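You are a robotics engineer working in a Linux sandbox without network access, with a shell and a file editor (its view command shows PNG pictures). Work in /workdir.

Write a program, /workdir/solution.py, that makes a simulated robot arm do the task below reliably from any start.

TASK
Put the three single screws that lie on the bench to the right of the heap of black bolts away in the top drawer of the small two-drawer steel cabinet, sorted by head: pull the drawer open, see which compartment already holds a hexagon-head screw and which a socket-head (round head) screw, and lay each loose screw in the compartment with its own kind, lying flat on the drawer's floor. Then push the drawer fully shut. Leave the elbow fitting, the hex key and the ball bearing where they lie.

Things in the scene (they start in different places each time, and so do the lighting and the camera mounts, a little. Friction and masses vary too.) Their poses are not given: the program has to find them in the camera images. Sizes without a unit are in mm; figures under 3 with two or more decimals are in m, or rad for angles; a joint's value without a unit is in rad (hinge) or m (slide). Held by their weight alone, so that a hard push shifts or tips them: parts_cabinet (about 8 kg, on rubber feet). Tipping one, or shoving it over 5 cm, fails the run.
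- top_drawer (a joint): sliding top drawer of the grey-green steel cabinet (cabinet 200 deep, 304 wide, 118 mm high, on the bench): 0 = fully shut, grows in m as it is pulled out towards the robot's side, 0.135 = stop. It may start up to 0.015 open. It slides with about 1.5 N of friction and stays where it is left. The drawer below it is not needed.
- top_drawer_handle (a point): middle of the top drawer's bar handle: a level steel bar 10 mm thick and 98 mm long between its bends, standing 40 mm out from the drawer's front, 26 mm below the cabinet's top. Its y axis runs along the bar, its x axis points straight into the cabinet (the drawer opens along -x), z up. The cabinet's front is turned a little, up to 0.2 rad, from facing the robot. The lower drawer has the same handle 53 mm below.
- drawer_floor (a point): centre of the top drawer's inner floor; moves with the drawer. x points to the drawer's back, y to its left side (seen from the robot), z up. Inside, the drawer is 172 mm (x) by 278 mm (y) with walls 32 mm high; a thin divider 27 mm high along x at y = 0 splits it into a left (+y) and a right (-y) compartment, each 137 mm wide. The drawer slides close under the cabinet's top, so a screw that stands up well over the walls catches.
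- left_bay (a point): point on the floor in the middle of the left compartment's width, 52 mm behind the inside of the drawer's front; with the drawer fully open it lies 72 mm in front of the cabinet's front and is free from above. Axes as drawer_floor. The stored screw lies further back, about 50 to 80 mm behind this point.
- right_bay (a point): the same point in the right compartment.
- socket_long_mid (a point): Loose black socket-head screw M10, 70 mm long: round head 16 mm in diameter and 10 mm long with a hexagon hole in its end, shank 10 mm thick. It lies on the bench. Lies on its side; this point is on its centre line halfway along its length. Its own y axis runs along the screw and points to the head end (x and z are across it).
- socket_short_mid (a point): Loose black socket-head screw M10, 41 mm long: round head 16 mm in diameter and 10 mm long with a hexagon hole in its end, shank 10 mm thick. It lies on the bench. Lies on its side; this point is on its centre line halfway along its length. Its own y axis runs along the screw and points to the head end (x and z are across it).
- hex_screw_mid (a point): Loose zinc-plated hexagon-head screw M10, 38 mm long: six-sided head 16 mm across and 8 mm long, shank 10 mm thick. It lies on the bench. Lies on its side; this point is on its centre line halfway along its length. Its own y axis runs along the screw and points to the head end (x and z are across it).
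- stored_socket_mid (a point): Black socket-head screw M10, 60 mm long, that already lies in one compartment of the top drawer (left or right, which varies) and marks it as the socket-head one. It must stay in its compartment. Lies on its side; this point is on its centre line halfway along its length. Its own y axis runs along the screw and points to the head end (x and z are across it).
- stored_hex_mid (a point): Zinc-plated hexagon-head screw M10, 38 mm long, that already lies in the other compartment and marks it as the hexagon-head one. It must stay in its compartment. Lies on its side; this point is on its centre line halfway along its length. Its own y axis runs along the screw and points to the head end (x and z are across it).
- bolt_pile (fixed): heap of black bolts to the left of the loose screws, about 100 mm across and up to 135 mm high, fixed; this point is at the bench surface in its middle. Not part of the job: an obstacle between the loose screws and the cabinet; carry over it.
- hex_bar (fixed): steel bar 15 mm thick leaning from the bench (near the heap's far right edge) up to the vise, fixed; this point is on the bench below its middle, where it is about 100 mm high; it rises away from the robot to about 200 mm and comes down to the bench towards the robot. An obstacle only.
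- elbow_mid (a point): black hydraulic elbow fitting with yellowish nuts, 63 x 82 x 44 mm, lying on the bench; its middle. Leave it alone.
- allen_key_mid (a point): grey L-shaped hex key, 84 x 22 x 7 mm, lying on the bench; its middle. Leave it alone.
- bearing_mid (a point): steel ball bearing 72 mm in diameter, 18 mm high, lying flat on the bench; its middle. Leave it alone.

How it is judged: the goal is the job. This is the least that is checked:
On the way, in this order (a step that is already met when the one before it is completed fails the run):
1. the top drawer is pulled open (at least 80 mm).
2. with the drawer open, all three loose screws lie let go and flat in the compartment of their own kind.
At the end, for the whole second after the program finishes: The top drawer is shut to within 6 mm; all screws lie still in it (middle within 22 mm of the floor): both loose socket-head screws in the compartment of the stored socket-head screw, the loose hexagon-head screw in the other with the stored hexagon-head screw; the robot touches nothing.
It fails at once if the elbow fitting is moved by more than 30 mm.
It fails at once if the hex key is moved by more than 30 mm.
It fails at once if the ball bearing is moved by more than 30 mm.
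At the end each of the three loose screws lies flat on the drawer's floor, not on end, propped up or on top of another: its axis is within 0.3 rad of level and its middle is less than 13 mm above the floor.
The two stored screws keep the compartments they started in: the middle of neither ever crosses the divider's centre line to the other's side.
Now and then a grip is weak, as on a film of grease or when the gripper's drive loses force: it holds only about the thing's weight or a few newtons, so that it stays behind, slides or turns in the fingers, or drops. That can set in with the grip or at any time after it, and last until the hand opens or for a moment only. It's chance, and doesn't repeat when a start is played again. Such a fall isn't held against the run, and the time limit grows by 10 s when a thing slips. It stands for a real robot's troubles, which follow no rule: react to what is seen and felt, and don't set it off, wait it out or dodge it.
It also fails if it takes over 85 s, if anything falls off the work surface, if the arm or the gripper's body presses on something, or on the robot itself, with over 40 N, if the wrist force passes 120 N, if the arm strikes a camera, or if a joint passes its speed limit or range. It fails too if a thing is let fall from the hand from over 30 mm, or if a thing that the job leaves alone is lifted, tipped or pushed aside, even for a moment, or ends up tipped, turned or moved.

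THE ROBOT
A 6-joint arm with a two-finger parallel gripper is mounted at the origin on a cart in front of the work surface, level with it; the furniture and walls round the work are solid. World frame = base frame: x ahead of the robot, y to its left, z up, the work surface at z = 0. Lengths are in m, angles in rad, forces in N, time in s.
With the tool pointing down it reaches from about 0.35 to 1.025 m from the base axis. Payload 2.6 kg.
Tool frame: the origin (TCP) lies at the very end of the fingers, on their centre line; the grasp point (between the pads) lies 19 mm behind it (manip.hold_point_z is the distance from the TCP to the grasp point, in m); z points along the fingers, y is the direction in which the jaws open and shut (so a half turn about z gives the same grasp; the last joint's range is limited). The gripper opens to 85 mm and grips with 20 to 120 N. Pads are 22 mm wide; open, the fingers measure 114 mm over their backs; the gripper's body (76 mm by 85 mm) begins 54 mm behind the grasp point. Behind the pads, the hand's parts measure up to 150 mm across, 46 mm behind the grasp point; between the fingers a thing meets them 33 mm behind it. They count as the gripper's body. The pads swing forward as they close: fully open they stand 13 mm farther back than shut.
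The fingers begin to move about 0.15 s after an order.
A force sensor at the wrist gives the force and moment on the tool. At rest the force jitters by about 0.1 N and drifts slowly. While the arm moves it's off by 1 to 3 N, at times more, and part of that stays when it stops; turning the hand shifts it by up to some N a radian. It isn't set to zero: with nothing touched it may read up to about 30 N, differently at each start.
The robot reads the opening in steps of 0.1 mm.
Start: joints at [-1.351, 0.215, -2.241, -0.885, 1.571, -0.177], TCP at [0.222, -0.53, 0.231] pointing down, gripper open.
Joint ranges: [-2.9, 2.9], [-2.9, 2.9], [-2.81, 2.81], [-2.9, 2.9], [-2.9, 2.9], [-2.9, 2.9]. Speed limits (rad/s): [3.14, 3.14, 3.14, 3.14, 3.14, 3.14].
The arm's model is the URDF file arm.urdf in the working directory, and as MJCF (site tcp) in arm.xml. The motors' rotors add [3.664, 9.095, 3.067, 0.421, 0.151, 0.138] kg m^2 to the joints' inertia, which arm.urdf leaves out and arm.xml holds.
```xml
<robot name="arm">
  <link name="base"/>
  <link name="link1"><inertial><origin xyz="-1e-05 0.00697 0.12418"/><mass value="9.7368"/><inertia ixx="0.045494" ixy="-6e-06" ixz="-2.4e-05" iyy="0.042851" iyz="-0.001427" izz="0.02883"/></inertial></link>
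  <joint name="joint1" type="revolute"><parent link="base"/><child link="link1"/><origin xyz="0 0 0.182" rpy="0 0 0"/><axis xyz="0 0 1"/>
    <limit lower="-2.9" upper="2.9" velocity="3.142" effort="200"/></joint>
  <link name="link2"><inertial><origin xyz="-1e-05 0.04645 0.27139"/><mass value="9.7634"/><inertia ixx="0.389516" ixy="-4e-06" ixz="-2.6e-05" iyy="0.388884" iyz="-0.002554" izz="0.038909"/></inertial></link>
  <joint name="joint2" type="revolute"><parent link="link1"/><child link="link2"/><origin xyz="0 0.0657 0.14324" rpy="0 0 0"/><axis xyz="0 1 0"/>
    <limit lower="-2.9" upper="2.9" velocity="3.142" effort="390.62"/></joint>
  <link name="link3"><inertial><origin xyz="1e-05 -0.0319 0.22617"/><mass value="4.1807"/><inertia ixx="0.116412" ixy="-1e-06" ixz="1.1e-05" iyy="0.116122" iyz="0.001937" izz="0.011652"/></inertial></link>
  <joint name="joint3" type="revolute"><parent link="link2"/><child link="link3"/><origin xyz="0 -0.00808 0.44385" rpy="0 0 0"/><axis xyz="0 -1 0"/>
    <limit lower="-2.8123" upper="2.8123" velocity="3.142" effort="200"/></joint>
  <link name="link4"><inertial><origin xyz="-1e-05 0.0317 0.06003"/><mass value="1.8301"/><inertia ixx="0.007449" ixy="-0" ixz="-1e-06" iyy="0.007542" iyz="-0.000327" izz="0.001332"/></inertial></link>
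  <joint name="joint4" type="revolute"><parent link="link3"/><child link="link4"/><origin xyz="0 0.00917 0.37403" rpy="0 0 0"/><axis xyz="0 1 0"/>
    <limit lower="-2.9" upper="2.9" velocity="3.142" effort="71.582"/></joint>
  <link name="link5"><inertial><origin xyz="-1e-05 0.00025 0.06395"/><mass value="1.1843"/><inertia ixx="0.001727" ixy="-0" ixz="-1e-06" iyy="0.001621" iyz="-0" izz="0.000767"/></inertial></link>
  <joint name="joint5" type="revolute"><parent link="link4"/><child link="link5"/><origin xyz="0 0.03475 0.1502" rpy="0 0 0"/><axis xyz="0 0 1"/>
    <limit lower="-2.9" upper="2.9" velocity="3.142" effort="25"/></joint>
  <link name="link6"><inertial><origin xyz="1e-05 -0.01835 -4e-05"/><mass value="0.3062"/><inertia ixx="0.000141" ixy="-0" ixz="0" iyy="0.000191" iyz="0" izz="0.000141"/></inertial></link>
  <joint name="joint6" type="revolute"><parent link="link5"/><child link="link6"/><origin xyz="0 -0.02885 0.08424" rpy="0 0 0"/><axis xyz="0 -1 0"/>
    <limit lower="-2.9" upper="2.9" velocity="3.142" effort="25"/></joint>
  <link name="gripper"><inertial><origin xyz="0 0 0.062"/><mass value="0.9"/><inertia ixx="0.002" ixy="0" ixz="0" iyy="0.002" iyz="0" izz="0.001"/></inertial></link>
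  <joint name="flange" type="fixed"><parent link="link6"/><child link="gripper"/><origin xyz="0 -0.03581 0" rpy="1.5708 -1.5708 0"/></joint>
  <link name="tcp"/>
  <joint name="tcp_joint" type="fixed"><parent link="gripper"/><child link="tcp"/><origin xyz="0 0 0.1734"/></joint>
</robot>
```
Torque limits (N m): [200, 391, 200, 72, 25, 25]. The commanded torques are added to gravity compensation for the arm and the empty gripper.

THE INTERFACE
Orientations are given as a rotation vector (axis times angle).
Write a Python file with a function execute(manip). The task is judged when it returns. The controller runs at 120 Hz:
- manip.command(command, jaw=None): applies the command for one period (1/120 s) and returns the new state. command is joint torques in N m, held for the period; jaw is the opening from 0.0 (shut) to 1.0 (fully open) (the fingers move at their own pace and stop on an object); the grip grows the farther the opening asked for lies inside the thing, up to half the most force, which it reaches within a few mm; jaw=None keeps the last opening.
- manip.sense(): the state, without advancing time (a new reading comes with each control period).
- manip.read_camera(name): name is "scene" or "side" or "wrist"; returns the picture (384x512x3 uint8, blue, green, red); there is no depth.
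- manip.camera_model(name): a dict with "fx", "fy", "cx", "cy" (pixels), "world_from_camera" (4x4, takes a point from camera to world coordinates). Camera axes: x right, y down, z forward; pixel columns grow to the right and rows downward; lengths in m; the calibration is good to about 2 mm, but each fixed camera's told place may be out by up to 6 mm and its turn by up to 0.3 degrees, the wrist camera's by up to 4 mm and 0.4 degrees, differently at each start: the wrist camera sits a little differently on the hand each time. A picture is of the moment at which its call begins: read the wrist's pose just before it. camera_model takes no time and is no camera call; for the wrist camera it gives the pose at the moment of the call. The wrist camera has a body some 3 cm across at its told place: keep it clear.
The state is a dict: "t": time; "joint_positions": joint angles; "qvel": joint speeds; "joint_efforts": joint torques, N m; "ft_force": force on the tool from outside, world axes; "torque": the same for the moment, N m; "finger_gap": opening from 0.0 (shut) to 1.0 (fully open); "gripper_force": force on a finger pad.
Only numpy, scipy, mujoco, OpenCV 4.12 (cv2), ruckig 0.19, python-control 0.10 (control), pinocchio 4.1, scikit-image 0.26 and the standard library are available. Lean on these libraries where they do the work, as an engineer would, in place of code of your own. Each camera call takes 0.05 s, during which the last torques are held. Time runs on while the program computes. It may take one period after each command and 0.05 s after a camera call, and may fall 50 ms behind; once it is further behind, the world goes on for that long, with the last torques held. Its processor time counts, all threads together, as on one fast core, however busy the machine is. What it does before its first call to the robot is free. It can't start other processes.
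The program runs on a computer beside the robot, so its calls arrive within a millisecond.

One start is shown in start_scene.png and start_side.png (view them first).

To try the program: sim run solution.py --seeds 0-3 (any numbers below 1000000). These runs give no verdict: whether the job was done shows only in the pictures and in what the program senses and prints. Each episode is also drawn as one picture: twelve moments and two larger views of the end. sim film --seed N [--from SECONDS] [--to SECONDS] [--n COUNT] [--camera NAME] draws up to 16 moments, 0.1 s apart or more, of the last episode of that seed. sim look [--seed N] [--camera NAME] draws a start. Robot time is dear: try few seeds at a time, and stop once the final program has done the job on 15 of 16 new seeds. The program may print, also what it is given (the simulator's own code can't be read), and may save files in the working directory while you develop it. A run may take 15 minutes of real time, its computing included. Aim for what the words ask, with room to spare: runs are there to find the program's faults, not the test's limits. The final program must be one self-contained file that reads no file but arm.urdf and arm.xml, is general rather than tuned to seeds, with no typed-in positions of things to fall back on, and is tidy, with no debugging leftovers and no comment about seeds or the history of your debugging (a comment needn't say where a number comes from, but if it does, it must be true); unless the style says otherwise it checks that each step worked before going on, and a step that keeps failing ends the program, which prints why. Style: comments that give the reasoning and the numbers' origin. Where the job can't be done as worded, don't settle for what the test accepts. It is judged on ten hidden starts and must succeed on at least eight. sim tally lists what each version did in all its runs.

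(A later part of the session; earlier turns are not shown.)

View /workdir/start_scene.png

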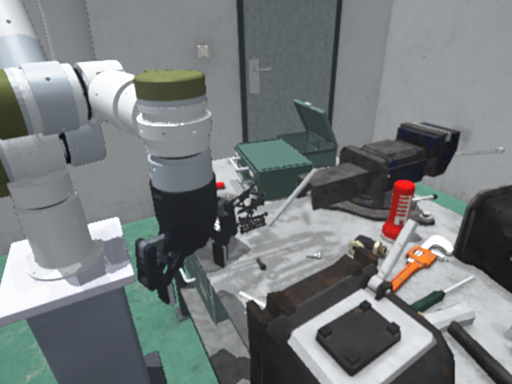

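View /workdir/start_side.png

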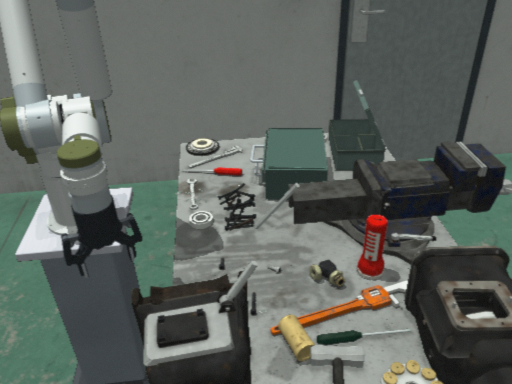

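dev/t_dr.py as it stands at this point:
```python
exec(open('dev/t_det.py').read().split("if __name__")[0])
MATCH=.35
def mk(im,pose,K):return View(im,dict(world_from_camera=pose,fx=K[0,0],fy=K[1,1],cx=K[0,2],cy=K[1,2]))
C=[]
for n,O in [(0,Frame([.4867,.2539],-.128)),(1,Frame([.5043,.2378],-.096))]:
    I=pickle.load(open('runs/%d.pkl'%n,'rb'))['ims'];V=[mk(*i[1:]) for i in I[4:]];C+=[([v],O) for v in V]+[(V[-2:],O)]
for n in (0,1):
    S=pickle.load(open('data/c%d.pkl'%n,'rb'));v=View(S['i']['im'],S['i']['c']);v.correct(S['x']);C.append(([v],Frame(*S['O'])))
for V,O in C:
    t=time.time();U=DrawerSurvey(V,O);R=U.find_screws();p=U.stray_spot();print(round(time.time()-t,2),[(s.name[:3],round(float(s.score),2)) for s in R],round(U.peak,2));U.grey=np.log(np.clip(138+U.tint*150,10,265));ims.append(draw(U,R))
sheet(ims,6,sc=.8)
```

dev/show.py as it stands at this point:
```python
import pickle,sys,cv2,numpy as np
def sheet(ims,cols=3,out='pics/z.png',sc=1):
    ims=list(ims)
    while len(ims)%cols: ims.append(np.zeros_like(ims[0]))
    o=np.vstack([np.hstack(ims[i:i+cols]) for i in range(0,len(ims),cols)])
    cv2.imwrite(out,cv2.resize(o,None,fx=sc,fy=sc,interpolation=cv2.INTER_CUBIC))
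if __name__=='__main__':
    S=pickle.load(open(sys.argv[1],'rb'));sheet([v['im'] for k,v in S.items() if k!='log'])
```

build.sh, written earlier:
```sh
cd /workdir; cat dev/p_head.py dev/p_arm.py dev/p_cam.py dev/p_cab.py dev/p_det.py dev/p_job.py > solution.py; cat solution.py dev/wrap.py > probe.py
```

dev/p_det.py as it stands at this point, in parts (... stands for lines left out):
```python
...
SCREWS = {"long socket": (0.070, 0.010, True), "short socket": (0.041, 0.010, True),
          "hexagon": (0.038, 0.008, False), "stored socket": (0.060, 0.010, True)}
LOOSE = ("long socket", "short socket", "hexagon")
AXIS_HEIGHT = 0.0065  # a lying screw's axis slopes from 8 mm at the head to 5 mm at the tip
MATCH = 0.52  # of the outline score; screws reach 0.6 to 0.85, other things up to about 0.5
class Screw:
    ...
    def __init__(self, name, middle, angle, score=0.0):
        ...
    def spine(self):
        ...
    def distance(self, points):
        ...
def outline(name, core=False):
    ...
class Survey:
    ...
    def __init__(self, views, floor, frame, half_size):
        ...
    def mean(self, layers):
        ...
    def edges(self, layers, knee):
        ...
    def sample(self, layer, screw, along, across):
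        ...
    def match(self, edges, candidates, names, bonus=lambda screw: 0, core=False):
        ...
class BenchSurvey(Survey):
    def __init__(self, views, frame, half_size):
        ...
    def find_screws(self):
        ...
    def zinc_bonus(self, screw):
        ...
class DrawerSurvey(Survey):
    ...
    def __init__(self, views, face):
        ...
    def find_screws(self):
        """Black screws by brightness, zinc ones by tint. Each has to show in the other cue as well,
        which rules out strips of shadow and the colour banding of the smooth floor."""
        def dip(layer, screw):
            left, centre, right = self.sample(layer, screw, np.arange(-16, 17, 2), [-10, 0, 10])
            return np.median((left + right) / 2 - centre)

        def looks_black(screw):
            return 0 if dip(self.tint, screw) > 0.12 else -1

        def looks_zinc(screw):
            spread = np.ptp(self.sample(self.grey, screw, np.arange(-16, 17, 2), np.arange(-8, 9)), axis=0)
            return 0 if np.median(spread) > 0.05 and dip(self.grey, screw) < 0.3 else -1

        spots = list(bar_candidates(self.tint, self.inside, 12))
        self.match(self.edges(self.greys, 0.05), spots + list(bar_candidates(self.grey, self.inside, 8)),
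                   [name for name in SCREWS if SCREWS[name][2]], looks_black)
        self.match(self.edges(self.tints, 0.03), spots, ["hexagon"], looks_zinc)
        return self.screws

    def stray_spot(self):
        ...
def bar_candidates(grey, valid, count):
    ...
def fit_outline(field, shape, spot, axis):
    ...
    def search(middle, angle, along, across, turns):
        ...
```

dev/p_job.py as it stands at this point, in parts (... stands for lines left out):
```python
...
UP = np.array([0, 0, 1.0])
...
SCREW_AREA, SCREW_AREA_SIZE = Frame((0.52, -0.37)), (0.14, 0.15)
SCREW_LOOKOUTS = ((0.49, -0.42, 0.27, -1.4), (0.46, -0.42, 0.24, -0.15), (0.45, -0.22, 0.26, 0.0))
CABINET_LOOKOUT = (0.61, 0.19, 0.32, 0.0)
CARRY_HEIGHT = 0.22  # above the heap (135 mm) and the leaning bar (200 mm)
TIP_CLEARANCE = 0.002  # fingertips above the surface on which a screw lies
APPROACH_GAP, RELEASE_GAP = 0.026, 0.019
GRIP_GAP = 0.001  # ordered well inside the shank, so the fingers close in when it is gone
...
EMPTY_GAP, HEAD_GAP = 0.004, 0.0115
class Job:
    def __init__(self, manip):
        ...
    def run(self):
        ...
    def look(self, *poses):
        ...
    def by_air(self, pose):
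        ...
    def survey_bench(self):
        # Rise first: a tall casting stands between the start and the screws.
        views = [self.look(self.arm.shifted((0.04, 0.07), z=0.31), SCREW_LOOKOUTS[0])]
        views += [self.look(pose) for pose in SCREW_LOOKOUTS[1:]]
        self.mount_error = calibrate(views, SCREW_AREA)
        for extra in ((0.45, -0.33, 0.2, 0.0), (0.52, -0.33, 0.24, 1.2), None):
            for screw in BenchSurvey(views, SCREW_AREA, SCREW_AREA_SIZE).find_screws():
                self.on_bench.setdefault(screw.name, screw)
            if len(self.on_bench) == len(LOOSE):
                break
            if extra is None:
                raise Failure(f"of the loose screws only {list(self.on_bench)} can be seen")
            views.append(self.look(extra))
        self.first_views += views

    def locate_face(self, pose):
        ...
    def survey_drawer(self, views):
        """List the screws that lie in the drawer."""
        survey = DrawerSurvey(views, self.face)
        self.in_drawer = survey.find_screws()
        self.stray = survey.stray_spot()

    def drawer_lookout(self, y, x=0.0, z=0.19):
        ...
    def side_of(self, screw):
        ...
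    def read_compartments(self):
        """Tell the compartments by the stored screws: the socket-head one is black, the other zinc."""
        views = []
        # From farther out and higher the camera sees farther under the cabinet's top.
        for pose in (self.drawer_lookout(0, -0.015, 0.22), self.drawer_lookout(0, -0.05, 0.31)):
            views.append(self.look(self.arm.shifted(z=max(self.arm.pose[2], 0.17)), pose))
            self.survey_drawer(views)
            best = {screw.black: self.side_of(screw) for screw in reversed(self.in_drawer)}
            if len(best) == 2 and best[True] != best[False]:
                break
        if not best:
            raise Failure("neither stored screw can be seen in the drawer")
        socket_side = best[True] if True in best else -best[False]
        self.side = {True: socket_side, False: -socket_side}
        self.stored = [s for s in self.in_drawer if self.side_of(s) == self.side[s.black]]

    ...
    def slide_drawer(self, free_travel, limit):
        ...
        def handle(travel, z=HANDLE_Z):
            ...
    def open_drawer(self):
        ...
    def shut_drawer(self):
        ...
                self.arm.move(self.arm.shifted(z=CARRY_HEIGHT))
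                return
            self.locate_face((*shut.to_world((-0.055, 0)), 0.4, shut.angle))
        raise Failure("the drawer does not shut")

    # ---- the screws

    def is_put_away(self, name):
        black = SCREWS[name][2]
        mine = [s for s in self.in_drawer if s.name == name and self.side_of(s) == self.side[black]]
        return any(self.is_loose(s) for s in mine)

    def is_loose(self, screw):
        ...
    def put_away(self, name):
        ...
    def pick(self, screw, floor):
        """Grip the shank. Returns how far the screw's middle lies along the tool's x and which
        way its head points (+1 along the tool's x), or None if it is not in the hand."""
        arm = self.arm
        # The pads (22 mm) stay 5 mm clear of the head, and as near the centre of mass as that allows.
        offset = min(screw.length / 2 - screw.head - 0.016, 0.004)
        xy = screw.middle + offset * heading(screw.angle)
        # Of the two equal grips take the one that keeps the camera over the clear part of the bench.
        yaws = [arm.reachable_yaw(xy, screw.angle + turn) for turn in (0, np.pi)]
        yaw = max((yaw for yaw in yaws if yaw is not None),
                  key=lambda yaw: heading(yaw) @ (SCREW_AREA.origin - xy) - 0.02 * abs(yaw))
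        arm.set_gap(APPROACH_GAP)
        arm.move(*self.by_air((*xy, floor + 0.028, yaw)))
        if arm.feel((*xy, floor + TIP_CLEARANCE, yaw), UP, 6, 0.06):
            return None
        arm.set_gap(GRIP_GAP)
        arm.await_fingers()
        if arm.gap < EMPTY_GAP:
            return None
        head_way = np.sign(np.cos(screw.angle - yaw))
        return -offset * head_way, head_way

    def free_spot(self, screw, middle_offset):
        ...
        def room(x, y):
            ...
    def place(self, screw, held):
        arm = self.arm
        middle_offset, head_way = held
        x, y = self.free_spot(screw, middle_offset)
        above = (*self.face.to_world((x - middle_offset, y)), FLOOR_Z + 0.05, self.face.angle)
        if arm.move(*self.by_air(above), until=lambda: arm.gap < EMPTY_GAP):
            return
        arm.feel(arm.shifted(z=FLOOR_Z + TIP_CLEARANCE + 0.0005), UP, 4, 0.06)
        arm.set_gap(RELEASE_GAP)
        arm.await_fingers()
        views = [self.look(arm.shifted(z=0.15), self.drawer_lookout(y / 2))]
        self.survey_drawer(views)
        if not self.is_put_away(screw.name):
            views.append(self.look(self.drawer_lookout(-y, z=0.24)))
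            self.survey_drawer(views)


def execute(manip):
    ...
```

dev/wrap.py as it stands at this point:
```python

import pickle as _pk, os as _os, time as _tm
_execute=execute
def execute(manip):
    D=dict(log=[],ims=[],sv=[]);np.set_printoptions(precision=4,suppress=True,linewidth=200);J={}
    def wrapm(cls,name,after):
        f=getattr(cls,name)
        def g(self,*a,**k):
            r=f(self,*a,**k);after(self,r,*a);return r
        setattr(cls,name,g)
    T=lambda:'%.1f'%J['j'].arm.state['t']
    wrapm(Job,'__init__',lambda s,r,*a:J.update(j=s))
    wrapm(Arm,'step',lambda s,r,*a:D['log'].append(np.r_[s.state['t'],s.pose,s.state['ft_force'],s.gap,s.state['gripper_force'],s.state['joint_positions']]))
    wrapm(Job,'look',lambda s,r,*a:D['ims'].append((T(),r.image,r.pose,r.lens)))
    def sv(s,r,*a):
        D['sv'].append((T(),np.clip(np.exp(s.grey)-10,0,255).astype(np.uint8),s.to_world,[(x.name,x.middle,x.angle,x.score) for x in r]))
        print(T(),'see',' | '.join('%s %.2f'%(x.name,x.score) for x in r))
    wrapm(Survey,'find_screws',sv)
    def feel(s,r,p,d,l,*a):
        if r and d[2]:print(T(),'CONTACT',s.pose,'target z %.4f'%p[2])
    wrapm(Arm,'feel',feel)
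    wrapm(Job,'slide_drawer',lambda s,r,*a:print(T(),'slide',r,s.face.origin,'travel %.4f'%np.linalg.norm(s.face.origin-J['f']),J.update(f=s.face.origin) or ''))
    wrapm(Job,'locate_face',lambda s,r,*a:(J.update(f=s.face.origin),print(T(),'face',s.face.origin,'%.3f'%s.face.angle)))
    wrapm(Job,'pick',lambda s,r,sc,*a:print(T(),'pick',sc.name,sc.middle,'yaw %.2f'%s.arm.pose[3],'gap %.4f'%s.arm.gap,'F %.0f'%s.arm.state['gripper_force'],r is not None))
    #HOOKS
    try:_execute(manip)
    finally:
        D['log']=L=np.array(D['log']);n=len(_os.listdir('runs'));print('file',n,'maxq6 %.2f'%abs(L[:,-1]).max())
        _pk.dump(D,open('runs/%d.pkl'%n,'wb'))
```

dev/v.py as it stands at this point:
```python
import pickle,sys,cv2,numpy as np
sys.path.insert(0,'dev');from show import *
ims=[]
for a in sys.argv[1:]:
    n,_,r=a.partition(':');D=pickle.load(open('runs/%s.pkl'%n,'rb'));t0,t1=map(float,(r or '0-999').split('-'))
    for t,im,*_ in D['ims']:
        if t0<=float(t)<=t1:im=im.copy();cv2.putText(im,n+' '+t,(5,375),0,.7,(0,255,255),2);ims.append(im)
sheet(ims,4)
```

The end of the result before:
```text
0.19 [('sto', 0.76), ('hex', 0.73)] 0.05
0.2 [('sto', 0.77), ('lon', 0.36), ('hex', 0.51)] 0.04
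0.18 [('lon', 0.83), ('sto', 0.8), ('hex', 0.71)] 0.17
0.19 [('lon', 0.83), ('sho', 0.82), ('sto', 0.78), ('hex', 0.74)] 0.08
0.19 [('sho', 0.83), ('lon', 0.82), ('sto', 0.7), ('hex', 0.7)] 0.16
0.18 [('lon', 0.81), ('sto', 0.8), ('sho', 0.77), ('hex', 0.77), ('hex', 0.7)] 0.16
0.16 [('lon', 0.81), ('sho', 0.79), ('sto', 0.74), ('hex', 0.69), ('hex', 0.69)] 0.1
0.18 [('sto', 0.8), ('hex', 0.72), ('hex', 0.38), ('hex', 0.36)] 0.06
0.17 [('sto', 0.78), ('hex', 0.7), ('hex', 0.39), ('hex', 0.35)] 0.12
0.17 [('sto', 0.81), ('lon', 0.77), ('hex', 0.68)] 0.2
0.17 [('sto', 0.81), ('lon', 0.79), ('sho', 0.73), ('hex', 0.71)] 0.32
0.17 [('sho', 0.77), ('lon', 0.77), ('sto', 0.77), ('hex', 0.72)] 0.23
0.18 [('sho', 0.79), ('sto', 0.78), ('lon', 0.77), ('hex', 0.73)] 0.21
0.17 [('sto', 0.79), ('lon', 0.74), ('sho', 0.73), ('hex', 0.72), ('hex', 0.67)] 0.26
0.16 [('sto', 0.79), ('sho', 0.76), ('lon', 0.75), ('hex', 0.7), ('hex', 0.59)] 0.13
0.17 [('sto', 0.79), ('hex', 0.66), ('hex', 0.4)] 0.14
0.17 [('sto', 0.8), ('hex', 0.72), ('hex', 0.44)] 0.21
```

```bash
cd /workdir; cat >> dev/t_dr.py <<'E'
for i,p in [(4,(1393-1286,349)),(12,(108,1094-963))]:
    V,O=C[i];U=DrawerSurvey(V,O);p=np.array(p)/1.6;sp=list(bar_candidates(U.tint,U.inside,12));print(p,sp)
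    e=U.edges(U.tints,.03);f=np.dstack([e.real,e.imag]).astype(np.float32)
    for core in (False,True):
      sc,m,a=fit_outline(f,outline('hexagon',core),complex(*p),0);s=Screw('hexagon',transform(U.to_world,[m.real,m.imag]),a+O.angle);print(sc)
    print(U.sample(U.grey,s,np.arange(-16,17,2),np.arange(-11,12)).mean(1),U.sample(U.tint,s,np.arange(-16,17,2),np.arange(-11,12)).mean(1))
E
python dev/t_dr.py | tail -12
```

```text
0.19 [('sto', 0.79), ('lon', 0.74), ('sho', 0.73), ('hex', 0.72), ('hex', 0.67)] 0.26
0.17 [('sto', 0.79), ('sho', 0.76), ('lon', 0.75), ('hex', 0.7), ('hex', 0.59)] 0.13
0.19 [('sto', 0.79), ('hex', 0.66), ('hex', 0.4)] 0.14
0.18 [('sto', 0.8), ('hex', 0.72), ('hex', 0.44)] 0.21
[ 66.875 218.125] [((56+54j), np.float64(0.0)), ((136+64j), np.float64(1.5707963267948966)), ((72+54j), np.float64(0.0)), ((138+50j), np.float64(1.7671458676442586)), ((134+78j), np.float64(1.7671458676442586)), ((88+54j), np.float64(0.0)), ((42+52j), np.float64(0.19634954084936207)), ((66+106j), np.float64(0.0)), ((132+92j), np.float64(1.7671458676442586)), ((80+104j), np.float64(2.945243112740431)), ((142+36j), np.float64(1.9634954084936207)), ((136+224j), np.float64(1.3744467859455345))]
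0.5873364971876144
0.678122234490333
[5.476 5.462 5.453 5.457 5.456 5.419 5.337 5.332 5.426 5.493 5.522 5.532 5.53  5.506 5.448 5.4   5.422 5.441 5.435 5.437 5.448 5.458 5.459] [-0.27  -0.262 -0.27  -0.276 -0.258 -0.222 -0.244 -0.357 -0.468 -0.527 -0.555 -0.559 -0.547 -0.515 -0.443 -0.337 -0.267 -0.264 -0.261 -0.245 -0.239 -0.244 -0.247]
[67.5   81.875] [((132+220j), np.float64(1.7671458676442586)), ((84+246j), np.float64(0.19634954084936207)), ((130+238j), np.float64(1.5707963267948966)), ((50+246j), np.float64(0.0)), ((66+246j), np.float64(0.0)), ((64+194j), np.float64(0.0)), ((134+206j), np.float64(1.7671458676442586)), ((140+72j), np.float64(1.3744467859455345)), ((80+194j), np.float64(0.0)), ((36+244j), np.float64(0.19634954084936207)), ((98+244j), np.float64(2.945243112740431)), ((128+252j), np.float64(1.7671458676442586))]
0.4927813027168182
0.6155607215867964
[5.503 5.501 5.495 5.49  5.488 5.491 5.492 5.481 5.474 5.494 5.52  5.532 5.529 5.507 5.457 5.36  5.26  5.289 5.405 5.463 5.465 5.467 5.484] [-0.368 -0.375 -0.377 -0.37  -0.372 -0.387 -0.408 -0.448 -0.505 -0.555 -0.585 -0.595 -0.587 -0.556 -0.497 -0.415 -0.33  -0.283 -0.304 -0.347 -0.361 -0.356 -0.358]
```

```bash
cd /workdir; python - <<'E'
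s=open('dev/p_det.py').read()
s=s.replace('''        self.match(self.edges(self.tints, 0.03), spots, ["hexagon"], looks_zinc)''','''        self.match(self.edges(self.tints, 0.03), bar_candidates(self.tint, self.inside * self.free, 12),
                   ["hexagon"], looks_zinc, core=True)''')
s=s.replace("spots = list(bar_candidates(self.tint, self.inside, 12))","spots = [spot for layer in (self.tint, self.grey) for spot in bar_candidates(layer, self.inside, 14)]").replace("spots + list(bar_candidates(self.grey, self.inside, 8)),\n                   [name","spots, [name").replace('''[name for name in SCREWS if SCREWS[name][2]], looks_black)''','''[name for name in SCREWS if SCREWS[name][2]],
                   looks_black)''')
open('dev/p_det.py','w').write(s)

s=open('dev/p_job.py').read()
a=s.index("    def is_put_away");b=s.index("    def pick(")
s=s[:a]+'''    def loose_in_drawer(self, name):
        """The loose screw of this name among those last seen in the drawer, or None."""
        seen = [screw for screw in self.in_drawer if screw.name == name]
        if name == "hexagon":  # the stored one looks the same: it is the one farthest back on its side
            stored = max((s for s in seen if self.side_of(s) == self.side[False]), default=None,
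                         key=lambda s: self.face.to_local(s.middle)[0])
            if stored is not None and (self.stored_hexagon_seen or self.face.to_local(stored.middle)[0] > 0.11):
                seen.remove(stored)
        return seen[0] if seen else None

    def is_put_away(self, name):
        """Does it lie flat in its own compartment, on top of no other screw?"""
        screw = self.loose_in_drawer(name)
        return (screw is not None and self.side_of(screw) == self.side[screw.black]
                and all(other is screw or other.distance(screw.spine()) > 0.006 for other in self.in_drawer))

    def check_drawer(self, names, y=0.0):
        """Look into the drawer; once more from elsewhere if the named screws are not seen in place."""
        views = []
        for pose in (self.drawer_lookout(y / 2), self.drawer_lookout(-np.copysign(0.06, y), -0.02, 0.23)):
            over_drawer = np.linalg.norm(self.arm.pose[:2] - pose[:2]) < 0.15
            route = [self.arm.shifted(z=max(self.arm.pose[2], 0.16)), pose] if over_drawer else self.by_air(pose)
            views.append(self.look(*route))
            self.survey_drawer(views)
            if all(self.is_put_away(name) for name in names):
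                return

    def put_away(self, name):
        for _ in range(5):
            if self.is_put_away(name):
                return
            screw, floor = self.on_bench.pop(name, None), 0.0
            if screw is None:
                screw, floor = self.search(name)
                if self.is_put_away(name):
                    return
            held = self.pick(screw, floor)
            if held is None or not self.place(screw, held):
                print(f"The {name} screw is not in the hand; looking for it.")
                self.drawer_is_checked = False
        if not self.is_put_away(name):
            raise Failure(f"the {name} screw could not be put away in five tries")

    def search(self, name):
        """Find a screw that slipped or lies wrong, starting where it was last held.
        Returns it and the height of what it lies on."""
        self.arm.set_gap(APPROACH_GAP)
        drawer = self.face.to_world((0.07, 0))
        # Patches of bench: where it left the hand, then along the way from the screws to the cabinet.
        patches = [self.last_held] + [SCREW_AREA.origin + (dx, dy) for dx, dy in
                                      ((0, 0), (0.03, 0.22), (-0.09, 0.04), (-0.09, 0.3), (-0.11, 0.56))]
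        by_drawer = self.face.to_local(self.last_held)[1] > -INSIDE_SIDE - 0.05
        places = sorted(patches[by_drawer:] + [drawer], key=lambda xy: np.linalg.norm(xy - self.last_held))
        if by_drawer:
            places.sort(key=lambda xy: xy is not drawer)
        for xy in places:
            if xy is drawer:
                screw = self.search_drawer(name)
                if screw is not None:
                    return screw, FLOOR_Z
            else:
                self.search_bench(xy)
                if name in self.on_bench:
                    return self.on_bench.pop(name), 0.0
        raise Failure(f"the {name} screw got away and cannot be found")

    def search_drawer(self, name):
        if not self.drawer_is_checked:
            self.check_drawer([name])
        return self.loose_in_drawer(name)

    def search_bench(self, xy):
        """Bring on_bench up to date for the patch round xy, from two views 12 cm apart."""
        patch, size = Frame((np.clip(xy[0], 0.43, 0.6), xy[1])), (0.15, 0.18)
        poses = [(max(patch.origin[0] - 0.065, 0.38), xy[1] + dy, 0.26, 0.0) for dy in (-0.06, 0.06)]
        poses.sort(key=lambda pose: abs(pose[1] - self.arm.pose[1]))
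        views = [self.look(*self.by_air(pose)) for pose in poses]
        before = BenchSurvey(self.first_views, patch, size)
        for screw in reversed(BenchSurvey(views, patch, size).find_screws()):
            # The heap's bolts and the tools look like screws too, but they were there from the start.
            clutter = before.sample(before.detail, screw, np.arange(-16, 17, 4), [-4, 0, 4])
            at_home = any(start.distance(screw.middle) < 0.03 for start in self.start_places)
            if (at_home or not 0.02 < np.median(clutter) < 1) and not self.is_put_away(screw.name):
                self.on_bench[screw.name] = screw

'''+s[b:]
s=s.replace("        self.first_views += views\n","        self.first_views += views\n        self.start_places = list(self.on_bench.values())\n")
s=s.replace("        self.stored = [s for s in self.in_drawer if self.side_of(s) == self.side[s.black]]\n","        self.stored_hexagon_seen = False in best\n")
s=s.replace("        self.stray = survey.stray_spot()\n","        self.stray = survey.stray_spot()\n        self.drawer_is_checked = True\n")
s=s.replace("        arm.set_gap(APPROACH_GAP)\n        arm.move(*self.by_air((*xy","        self.last_held = xy\n        self.in_drawer = [other for other in self.in_drawer if other is not screw]\n        arm.set_gap(APPROACH_GAP)\n        arm.move(*self.by_air((*xy")
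a=s.index("        if arm.move(*self.by_air(above)");b=s.index("def execute")
s=s[:a]+'''
        def dropped():
            self.last_held = arm.pose[:2]
            return arm.gap < EMPTY_GAP

        if arm.move(*self.by_air(above), until=dropped):
            return False
        arm.feel(arm.shifted(z=FLOOR_Z + TIP_CLEARANCE + 0.0005), UP, 4, 0.06)
        arm.set_gap(RELEASE_GAP)
        arm.await_fingers()
        self.check_drawer([name for name in LOOSE if name not in self.on_bench], y)
        return True


'''+s[b:]
open('dev/p_job.py','w').write(s)
s=open('dev/wrap.py').read()
s=s.replace("wrapm(Survey,'find_screws',sv)","wrapm(BenchSurvey,'find_screws',sv);wrapm(DrawerSurvey,'find_screws',sv)")
s=s.replace("    #HOOKS","    wrapm(Job,'place',lambda s,r,*a:r or print(T(),'DROP at',s.last_held,s.arm.pose))\n    #HOOKS")
open('dev/wrap.py','w').write(s)
E
python dev/t_dr.py | head -17; sh dev/build.sh; sim run probe.py --seeds 14-19
```

```text
0.22 [('sto', 0.76), ('hex', 0.68)] 0.05
0.26 [('sto', 0.77), ('lon', 0.36), ('hex', 0.49), ('hex', 0.4), ('hex', 0.35)] 0.04
0.25 [('lon', 0.83), ('sto', 0.8), ('hex', 0.66), ('hex', 0.39)] 0.17
0.23 [('lon', 0.83), ('sho', 0.82), ('sto', 0.78), ('hex', 0.66), ('hex', 0.43)] 0.08
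0.26 [('sho', 0.83), ('lon', 0.82), ('sto', 0.7), ('hex', 0.68), ('hex', 0.68)] 0.16
0.28 [('lon', 0.81), ('sto', 0.8), ('sho', 0.77), ('hex', 0.68), ('hex', 0.65), ('hex', 0.38)] 0.16
0.22 [('lon', 0.81), ('sho', 0.79), ('sto', 0.74), ('hex', 0.68), ('hex', 0.64)] 0.1
0.26 [('sto', 0.8), ('hex', 0.63)] 0.1
0.29 [('sto', 0.78), ('hex', 0.62), ('hex', 0.38), ('hex', 0.36), ('hex', 0.36)] 0.12
0.26 [('sto', 0.81), ('lon', 0.77), ('hex', 0.57), ('hex', 0.45), ('hex', 0.38)] 0.2
0.25 [('sto', 0.81), ('lon', 0.79), ('sho', 0.73), ('hex', 0.62), ('hex', 0.41)] 0.08
0.26 [('sho', 0.77), ('lon', 0.77), ('sto', 0.77), ('hex', 0.67), ('hex', 0.49)] 0.23
0.26 [('sho', 0.79), ('sto', 0.78), ('lon', 0.77), ('hex', 0.66), ('hex', 0.62)] 0.21
0.24 [('sto', 0.79), ('lon', 0.74), ('sho', 0.73), ('hex', 0.65), ('hex', 0.57), ('hex', 0.45)] 0.17
0.23 [('sto', 0.79), ('sho', 0.76), ('lon', 0.75), ('hex', 0.62), ('hex', 0.6), ('hex', 0.37)] 0.13
0.24 [('sto', 0.79), ('hex', 0.69), ('hex', 0.42)] 0.14
0.25 [('sto', 0.8), ('hex', 0.61), ('hex', 0.35)] 0.21
seed 14: ran (50.12 s, 0.82 s of it while the program computed)
  peaks (forces smoothed over 0.04 s; joint_speed as a share of its limit): {'wrist_N': 26.29, 'joint_speed': 0.55}
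  printed:
    3.7 see long socket 0.68 | short socket 0.66 | hexagon 0.77 | hexagon 0.65
    5.4 face [0.63 0.15] 0.144
    11.7 slide True [0.5049 0.1318] travel 0.1265 
    13.5 see stored socket 0.74 | hexagon 0.64
    17.2 pick long socket [ 0.5073 -0.438 ] yaw -0.08 gap 0.0063 F 59 True
    22.4 see stored socket 0.77 | long socket 0.76 | hexagon 0.68
    26.8 pick short socket [ 0.6188 -0.349 ] yaw -3.25 gap 0.0070 F 59 True
    32.8 see stored socket 0.76 | long socket 0.75 | short socket 0.69 | hexagon 0.69
    36.5 pick hexagon [ 0.4642 -0.288 ] yaw -2.24 gap 0.0070 F 59 True
    40.4 CONTACT [0.5456 0.2064 0.0711 0.144 ] target z 0.0690
    41.7 see short socket 0.75 | long socket 0.73 | stored socket 0.69 | hexagon 0.65 | hexagon 0.63
    48.0 slide True [0.6386 0.1512] travel 0.1351 
    Done: the three screws are put away and the drawer is shut.
    file 4 maxq6 2.60
seed 15: ran (49.65 s, 0.83 s of it while the program computed)
  peaks (forces smoothed over 0.04 s; joint_speed as a share of its limit): {'wrist_N': 24.54, 'joint_speed': 0.54}
  printed:
    3.7 see long socket 0.72 | short socket 0.69 | hexagon 0.69
    5.4 face [0.6279 0.231 ] -0.184
    11.6 slide True [0.5021 0.2544] travel 0.1279 
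    13.4 see stored socket 0.80 | hexagon 0.64
    17.3 pick long socket [ 0.5014 -0.4062] yaw 0.42 gap 0.0063 F 59 True
    23.1 see stored socket 0.82 | long socket 0.77 | hexagon 0.60
    26.9 pick short socket [ 0.4405 -0.2695] yaw 0.02 gap 0.0070 F 59 True
    32.2 see stored socket 0.81 | short socket 0.80 | long socket 0.78 | hexagon 0.62
    36.1 pick hexagon [ 0.5995 -0.3166] yaw -0.69 gap 0.0070 F 59 True
    41.2 see short socket 0.79 | long socket 0.79 | stored socket 0.77 | hexagon 0.64 | hexagon 0.59
    47.6 slide True [0.635  0.2297] travel 0.1352 
    Done: the three screws are put away and the drawer is shut.
    file 5 maxq6 1.25
seed 16: ran (49.33 s, 0.8 s of it while the program computed)
  peaks (forces smoothed over 0.04 s; joint_speed as a share of its limit): {'wrist_N': 26.17, 'joint_speed': 0.54}
  printed:
    3.7 see long socket 0.72 | short socket 0.69 | hexagon 0.82
    5.4 face [0.6218 0.1796] -0.064
    11.6 slide True [0.4948 0.1877] travel 0.1272 
    13.4 see stored socket 0.72 | hexagon 0.63
    16.9 pick long socket [ 0.488 -0.256] yaw 0.00 gap 0.0063 F 59 True
    21.7 see long socket 0.78 | stored socket 0.75 | hexagon 0.60
    25.4 pick short socket [ 0.5106 -0.4306] yaw -0.67 gap 0.0070 F 59 True
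    30.8 see long socket 0.78 | short socket 0.78 | stored socket 0.73 | hexagon 0.59
    35.1 pick hexagon [ 0.5976 -0.3414] yaw -3.22 gap 0.0070 F 59 True
    40.9 see short socket 0.78 | long socket 0.77 | stored socket 0.69 | hexagon 0.70 | hexagon 0.68
    47.3 slide True [0.6297 0.1791] travel 0.1352 
    Done: the three screws are put away and the drawer is shut.
    file 3 maxq6 2.55
seed 17: ran (48.3 s, 0.82 s of it while the program computed)
  peaks (forces smoothed over 0.04 s; joint_speed as a share of its limit): {'wrist_N': 26.29, 'joint_speed': 0.54}
  printed:
    3.7 see short socket 0.75 | long socket 0.75 | hexagon 0.79
    5.4 face [0.6355 0.1517] -0.056
    11.9 slide True [0.5031 0.1591] travel 0.1326 
    13.7 see stored socket 0.79 | hexagon 0.62
    17.4 pick long socket [ 0.5781 -0.356 ] yaw -0.35 gap 0.0063 F 59 True
    22.3 see long socket 0.81 | stored socket 0.81 | hexagon 0.62
    25.7 pick short socket [ 0.4802 -0.3041] yaw 0.31 gap 0.0070 F 59 True
    29.2 CONTACT [ 0.562   0.1117  0.0702 -0.056 ] target z 0.0690
    30.6 see long socket 0.81 | short socket 0.81 | stored socket 0.80 | hexagon 0.63
    34.3 pick hexagon [ 0.5061 -0.437 ] yaw -0.47 gap 0.0070 F 59 True
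    39.9 see short socket 0.81 | long socket 0.81 | stored socket 0.73 | hexagon 0.71 | hexagon 0.68
    46.2 slide True [0.638  0.1515] travel 0.1352 
    Done: the three screws are put away and the drawer is shut.
    file 2 maxq6 1.43
seed 18: ran (48.57 s, 0.83 s of it while the program computed)
  peaks (forces smoothed over 0.04 s; joint_speed as a share of its limit): {'wrist_N': 26.19, 'joint_speed': 0.54}
  printed:
    3.7 see short socket 0.72 | long socket 0.71 | hexagon 0.73
    5.4 face [0.6125 0.2207] -0.168
    11.2 slide True [0.4927 0.241 ] travel 0.1216 
    13.0 see stored socket 0.80 | hexagon 0.63
    17.1 pick long socket [ 0.5193 -0.4548] yaw 0.07 gap 0.0063 F 59 True
    20.9 CONTACT [ 0.5279  0.1377  0.0731 -0.168 ] target z 0.0690
    22.3 see stored socket 0.82 | long socket 0.78 | hexagon 0.62
    25.9 pick short socket [ 0.4837 -0.3078] yaw -1.78 gap 0.0070 F 59 True
    31.0 see long socket 0.81 | stored socket 0.80 | short socket 0.75 | hexagon 0.63
    34.7 pick hexagon [ 0.6101 -0.3281] yaw -1.69 gap 0.0070 F 59 True
    40.2 see long socket 0.80 | short socket 0.79 | stored socket 0.74 | hexagon 0.67 | hexagon 0.66 | hexagon 0.53 | hexagon 0.52
    46.5 slide True [0.6259 0.2184] travel 0.1352 
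    Done: the three screws are put away and the drawer is shut.
    file 7 maxq6 1.20
seed 19: ran (49.43 s, 0.78 s of it while the program computed)
  peaks (forces smoothed over 0.04 s; joint_speed as a share of its limit): {'wrist_N': 24.67, 'joint_speed': 0.66}
  printed:
    3.7 see long socket 0.69 | short socket 0.69 | hexagon 0.64
    5.4 face [0.6237 0.2405] -0.176
    11.8 slide True [0.4936 0.2636] travel 0.1322 
    13.6 see stored socket 0.79 | hexagon 0.67
    17.6 pick long socket [ 0.5132 -0.4321] yaw 1.74 gap 0.0063 F 59 True
    23.0 see long socket 0.82 | stored socket 0.80 | hexagon 0.62
    26.6 pick short socket [ 0.4794 -0.2808] yaw -2.01 gap 0.0070 F 59 True
    31.8 see long socket 0.83 | short socket 0.80 | stored socket 0.80 | hexagon 0.63
    35.5 pick hexagon [ 0.6022 -0.311 ] yaw -2.20 gap 0.0070 F 59 True
    41.0 see long socket 0.82 | short socket 0.82 | stored socket 0.77 | hexagon 0.69 | hexagon 0.63
    47.4 slide True [0.6267 0.24  ] travel 0.1352 
    Done: the three screws are put away and the drawer is shut.
    file 6 maxq6 2.59
seed 14 drawn, picture: /workdir/pics/film_21_14.png
seed 15 drawn, picture: /workdir/pics/film_21_15.png
seed 16 drawn, picture: /workdir/pics/film_21_16.png
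seed 17 drawn, picture: /workdir/pics/film_21_17.png
seed 18 drawn, picture: /workdir/pics/film_21_18.png
seed 19 drawn, picture: /workdir/pics/film_21_19.png
6 run
```

```bash
cd /workdir; cat > dev/sv.py <<'E'
import pickle,sys,cv2,numpy as np
exec(open('solution.py').read())
sys.path.insert(0,'dev');from show import *
ims=[]
for a in sys.argv[1:]:
    n,_,r=a.partition(':');D=pickle.load(open('runs/%s.pkl'%n,'rb'));t0,t1=map(float,(r or '0-999').split('-'))
    for t,g,T,R in D['sv']:
        if not t0<=float(t)<=t1:continue
        im=np.zeros((560,480,3),np.uint8);g=cv2.resize(g,None,fx=1.5,fy=1.5)[:560,:480];im[:g.shape[0],:g.shape[1]]=g[...,None]
        for name,mid,ang,sc in R:
            p=outline(name)[0]*np.exp(1j*ang)/1000;q=transform(np.linalg.inv(T),np.c_[p.real,p.imag]+mid)*1.5+.25
            for x in q:cv2.circle(im,tuple(np.round(x).astype(int)),1,(0,0,255) if name!='hexagon' else (255,0,0),-1)
            cv2.putText(im,'%.2f'%sc,tuple(q[0].astype(int)),0,.6,(0,160,0),2)
        cv2.putText(im,n+' '+t,(5,550),0,.7,(0,255,255),2);ims.append(im)
sheet(ims,4)
E
python dev/sv.py 4:0-5 7:39-99 6:0-5 4:40-99; python -c "
import pickle,numpy as np
np.set_printoptions(precision=4,suppress=True,linewidth=200)
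L=pickle.load(open('runs/7.pkl','rb'))['log']
for a,b,k in [(20.5,21.3,5),(45.4,46.5,6),(16.2,17.5,10)]:
  for r in L[(L[:,0]>a)&(L[:,0]<b)][::k]:print(r[:10])
  print()
"
```

View /workdir/pics/z.png

View /workdir/pics/film_21_14.png

```text
[20.5083  0.5279  0.1377  0.0984 -0.168  -2.9586 -5.689  -0.4467  0.0056 58.5325]
[20.55    0.5279  0.1377  0.0959 -0.168  -2.6866 -5.1798 -0.4169  0.0056 58.5329]
[20.5917  0.5279  0.1377  0.0934 -0.168  -2.8125 -5.8608 -0.9678  0.0056 58.5344]
[20.6333  0.5279  0.1377  0.0909 -0.168  -3.0448 -5.5473 -0.8169  0.0056 58.534 ]
[20.675   0.5279  0.1377  0.0884 -0.168  -3.569  -5.4012 -0.7218  0.0056 58.5326]
[20.7167  0.5279  0.1377  0.0859 -0.168  -2.6683 -5.4023 -0.4978  0.0056 58.5335]
[20.7583  0.5279  0.1377  0.0834 -0.168  -2.5553 -5.6283 -0.5321  0.0056 58.5339]
[20.8     0.5279  0.1377  0.0809 -0.168  -2.6207 -6.0809 -0.9314  0.0056 58.5339]
[20.8417  0.5279  0.1377  0.0784 -0.168  -2.8675 -5.6086 -0.6936  0.0056 58.5329]
[20.8833  0.5279  0.1377  0.0759 -0.168  -3.2355 -5.7122 -0.5762  0.0056 58.5341]
[20.925   0.5279  0.1377  0.0735 -0.168  -3.3054 -5.3145  2.148   0.0056 59.0386]
[20.9667  0.5279  0.1377  0.0731 -0.168  -2.9843 -5.3027  4.4594  0.0056 59.0048]
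[21.0083  0.5279  0.1377  0.0731 -0.168  -3.7378 -6.0707  0.1641  0.0056 58.8234]
[21.05    0.5279  0.1377  0.0731 -0.168  -2.8918 -4.4969 -0.3704  0.0056 58.8951]
[21.0917  0.5279  0.1377  0.0731 -0.168  -2.9087 -5.5277 -0.0754  0.0063 45.5175]
[21.1333  0.5279  0.1377  0.0731 -0.168  -3.1477 -6.2996 -0.2879  0.0116  0.    ]
[21.175   0.5279  0.1377  0.0731 -0.168  -2.657  -5.4579  0.6729  0.0176  0.    ]
[21.2167  0.5279  0.1377  0.0731 -0.168  -3.2085 -5.7135 -0.2466  0.0189  0.    ]
[21.2583  0.5279  0.1377  0.0731 -0.168  -2.9201 -5.9235 -0.1217  0.0191  0.    ]

[45.4083  0.5779  0.2266  0.081   1.4028 -2.4608 -2.8178 17.2183  0.0075 60.6845]
[45.4583  0.5779  0.2266  0.081   1.4028 -2.4989 -2.8001 17.2742  0.0075 60.6855]
[45.5083  0.578   0.2265  0.081   1.4028 -3.1873 -2.7117 17.8274  0.0075 60.7476]
[45.5583  0.5784  0.2265  0.081   1.4028 -4.2268 -2.6972 19.4605  0.0075 60.9378]
[45.6083  0.5793  0.2263  0.081   1.4028 -2.3717 -1.5663 19.0702  0.0075 60.9001]
[45.6583  0.5802  0.2262  0.081   1.4028 -2.9353 -1.0134 19.5286  0.0075 60.9356]
[45.7083  0.581   0.226   0.081   1.4028 -3.2401 -1.4734 20.1502  0.0075 60.989 ]
[45.7583  0.5819  0.2259  0.081   1.4028 -2.9381 -0.9732 19.9965  0.0075 60.9971]
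[45.8083  0.5828  0.2257  0.081   1.4028 -3.2153 -0.9732 20.1498  0.0075 61.0019]
[45.8583  0.5837  0.2256  0.081   1.4028 -3.33   -1.4694 20.7215  0.0075 61.0481]
[45.9083  0.5846  0.2254  0.081   1.4028 -3.0572 -1.2524 20.7382  0.0075 61.0714]
[45.9583  0.5855  0.2253  0.081   1.4028 -3.2267 -1.3702 21.1245  0.0075 61.0927]
[ 46.0083   0.5861   0.2252   0.081    1.4028 -10.0255  -1.8059  26.1353   0.0075  61.5989]
[46.0583  0.5857  0.2252  0.081   1.4028 -3.4528 -0.8172 22.5856  0.0075 61.249 ]
[46.1083  0.5856  0.2253  0.081   1.4028 -3.5294 -0.6054 22.7503  0.0075 61.3081]
[46.1583  0.5856  0.2253  0.081   1.4028 -3.0184 -0.8081 22.6721  0.0075 61.2678]
[46.2083  0.5856  0.2253  0.081   1.4028 -3.3281 -0.607  22.8857  0.0075 61.2673]
[46.2583  0.5856  0.2253  0.081   1.4028 -3.0324 -0.5535 22.5371  0.0075 61.2665]
[46.3083  0.5856  0.2253  0.081   1.4028 -1.9953 -6.3258  0.1517  0.0134  0.    ]
[46.3583  0.5856  0.2253  0.081   1.4028 -3.662  -7.0607 -2.8152  0.0208  0.    ]
[46.4083  0.5856  0.2253  0.081   1.4028 -1.6962 -5.8235  0.0022  0.0273  0.    ]
[46.4583  0.5856  0.2253  0.081   1.4028 -1.8719 -5.1807  1.8676  0.028   0.    ]

[16.2083  0.5153 -0.4551  0.0243  0.07   -2.4521 -5.9806  0.4859  0.026   0.    ]
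[16.2917  0.5153 -0.4551  0.0194  0.07   -2.2896 -5.6373 -0.593   0.026   0.    ]
[16.375   0.5153 -0.4551  0.0144  0.07   -2.8247 -6.5161  0.2011  0.026   0.    ]
[16.4583  0.5153 -0.4551  0.0094  0.07   -2.7589 -5.4753  0.0397  0.026   0.    ]
[16.5417  0.5153 -0.4551  0.0048  0.07   -2.3987 -6.0403 -0.5583  0.026   0.    ]
[16.625   0.5153 -0.4551  0.0024  0.07   -2.9488 -5.9016 -0.7871  0.026   0.    ]
[16.7083  0.5153 -0.4551  0.002   0.07   -2.7339 -5.9933  0.4282  0.026   0.    ]
[16.7917  0.5153 -0.4551  0.002   0.07   -2.9865 -5.754  -0.0762  0.026   0.    ]
[16.875   0.5153 -0.4551  0.002   0.07   -2.6099 -6.0024  0.1208  0.0246  0.    ]
[16.9583  0.5153 -0.4551  0.002   0.07   -3.1445 -5.7742 -0.2606  0.0127  0.    ]
[17.0417  0.5153 -0.4551  0.002   0.07   -3.0257 -5.8854  0.3631  0.0063 59.2168]
[17.125   0.5153 -0.4551  0.002   0.07   -2.7438 -5.8721  1.643   0.0063 59.4162]
[17.2083  0.5153 -0.4551  0.0042  0.07   -3.1625 -5.8535 -2.6475  0.0063 59.2351]
[17.2917  0.5153 -0.4551  0.0141  0.07   -2.7433 -5.7008 -3.5825  0.0063 59.233 ]
[17.375   0.5153 -0.4551  0.035   0.07   -2.111  -5.925  -1.9187  0.0063 59.2392]
[17.4583  0.5153 -0.4551  0.0654  0.07   -2.9295 -6.1822 -2.7715  0.0063 59.2411]
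```

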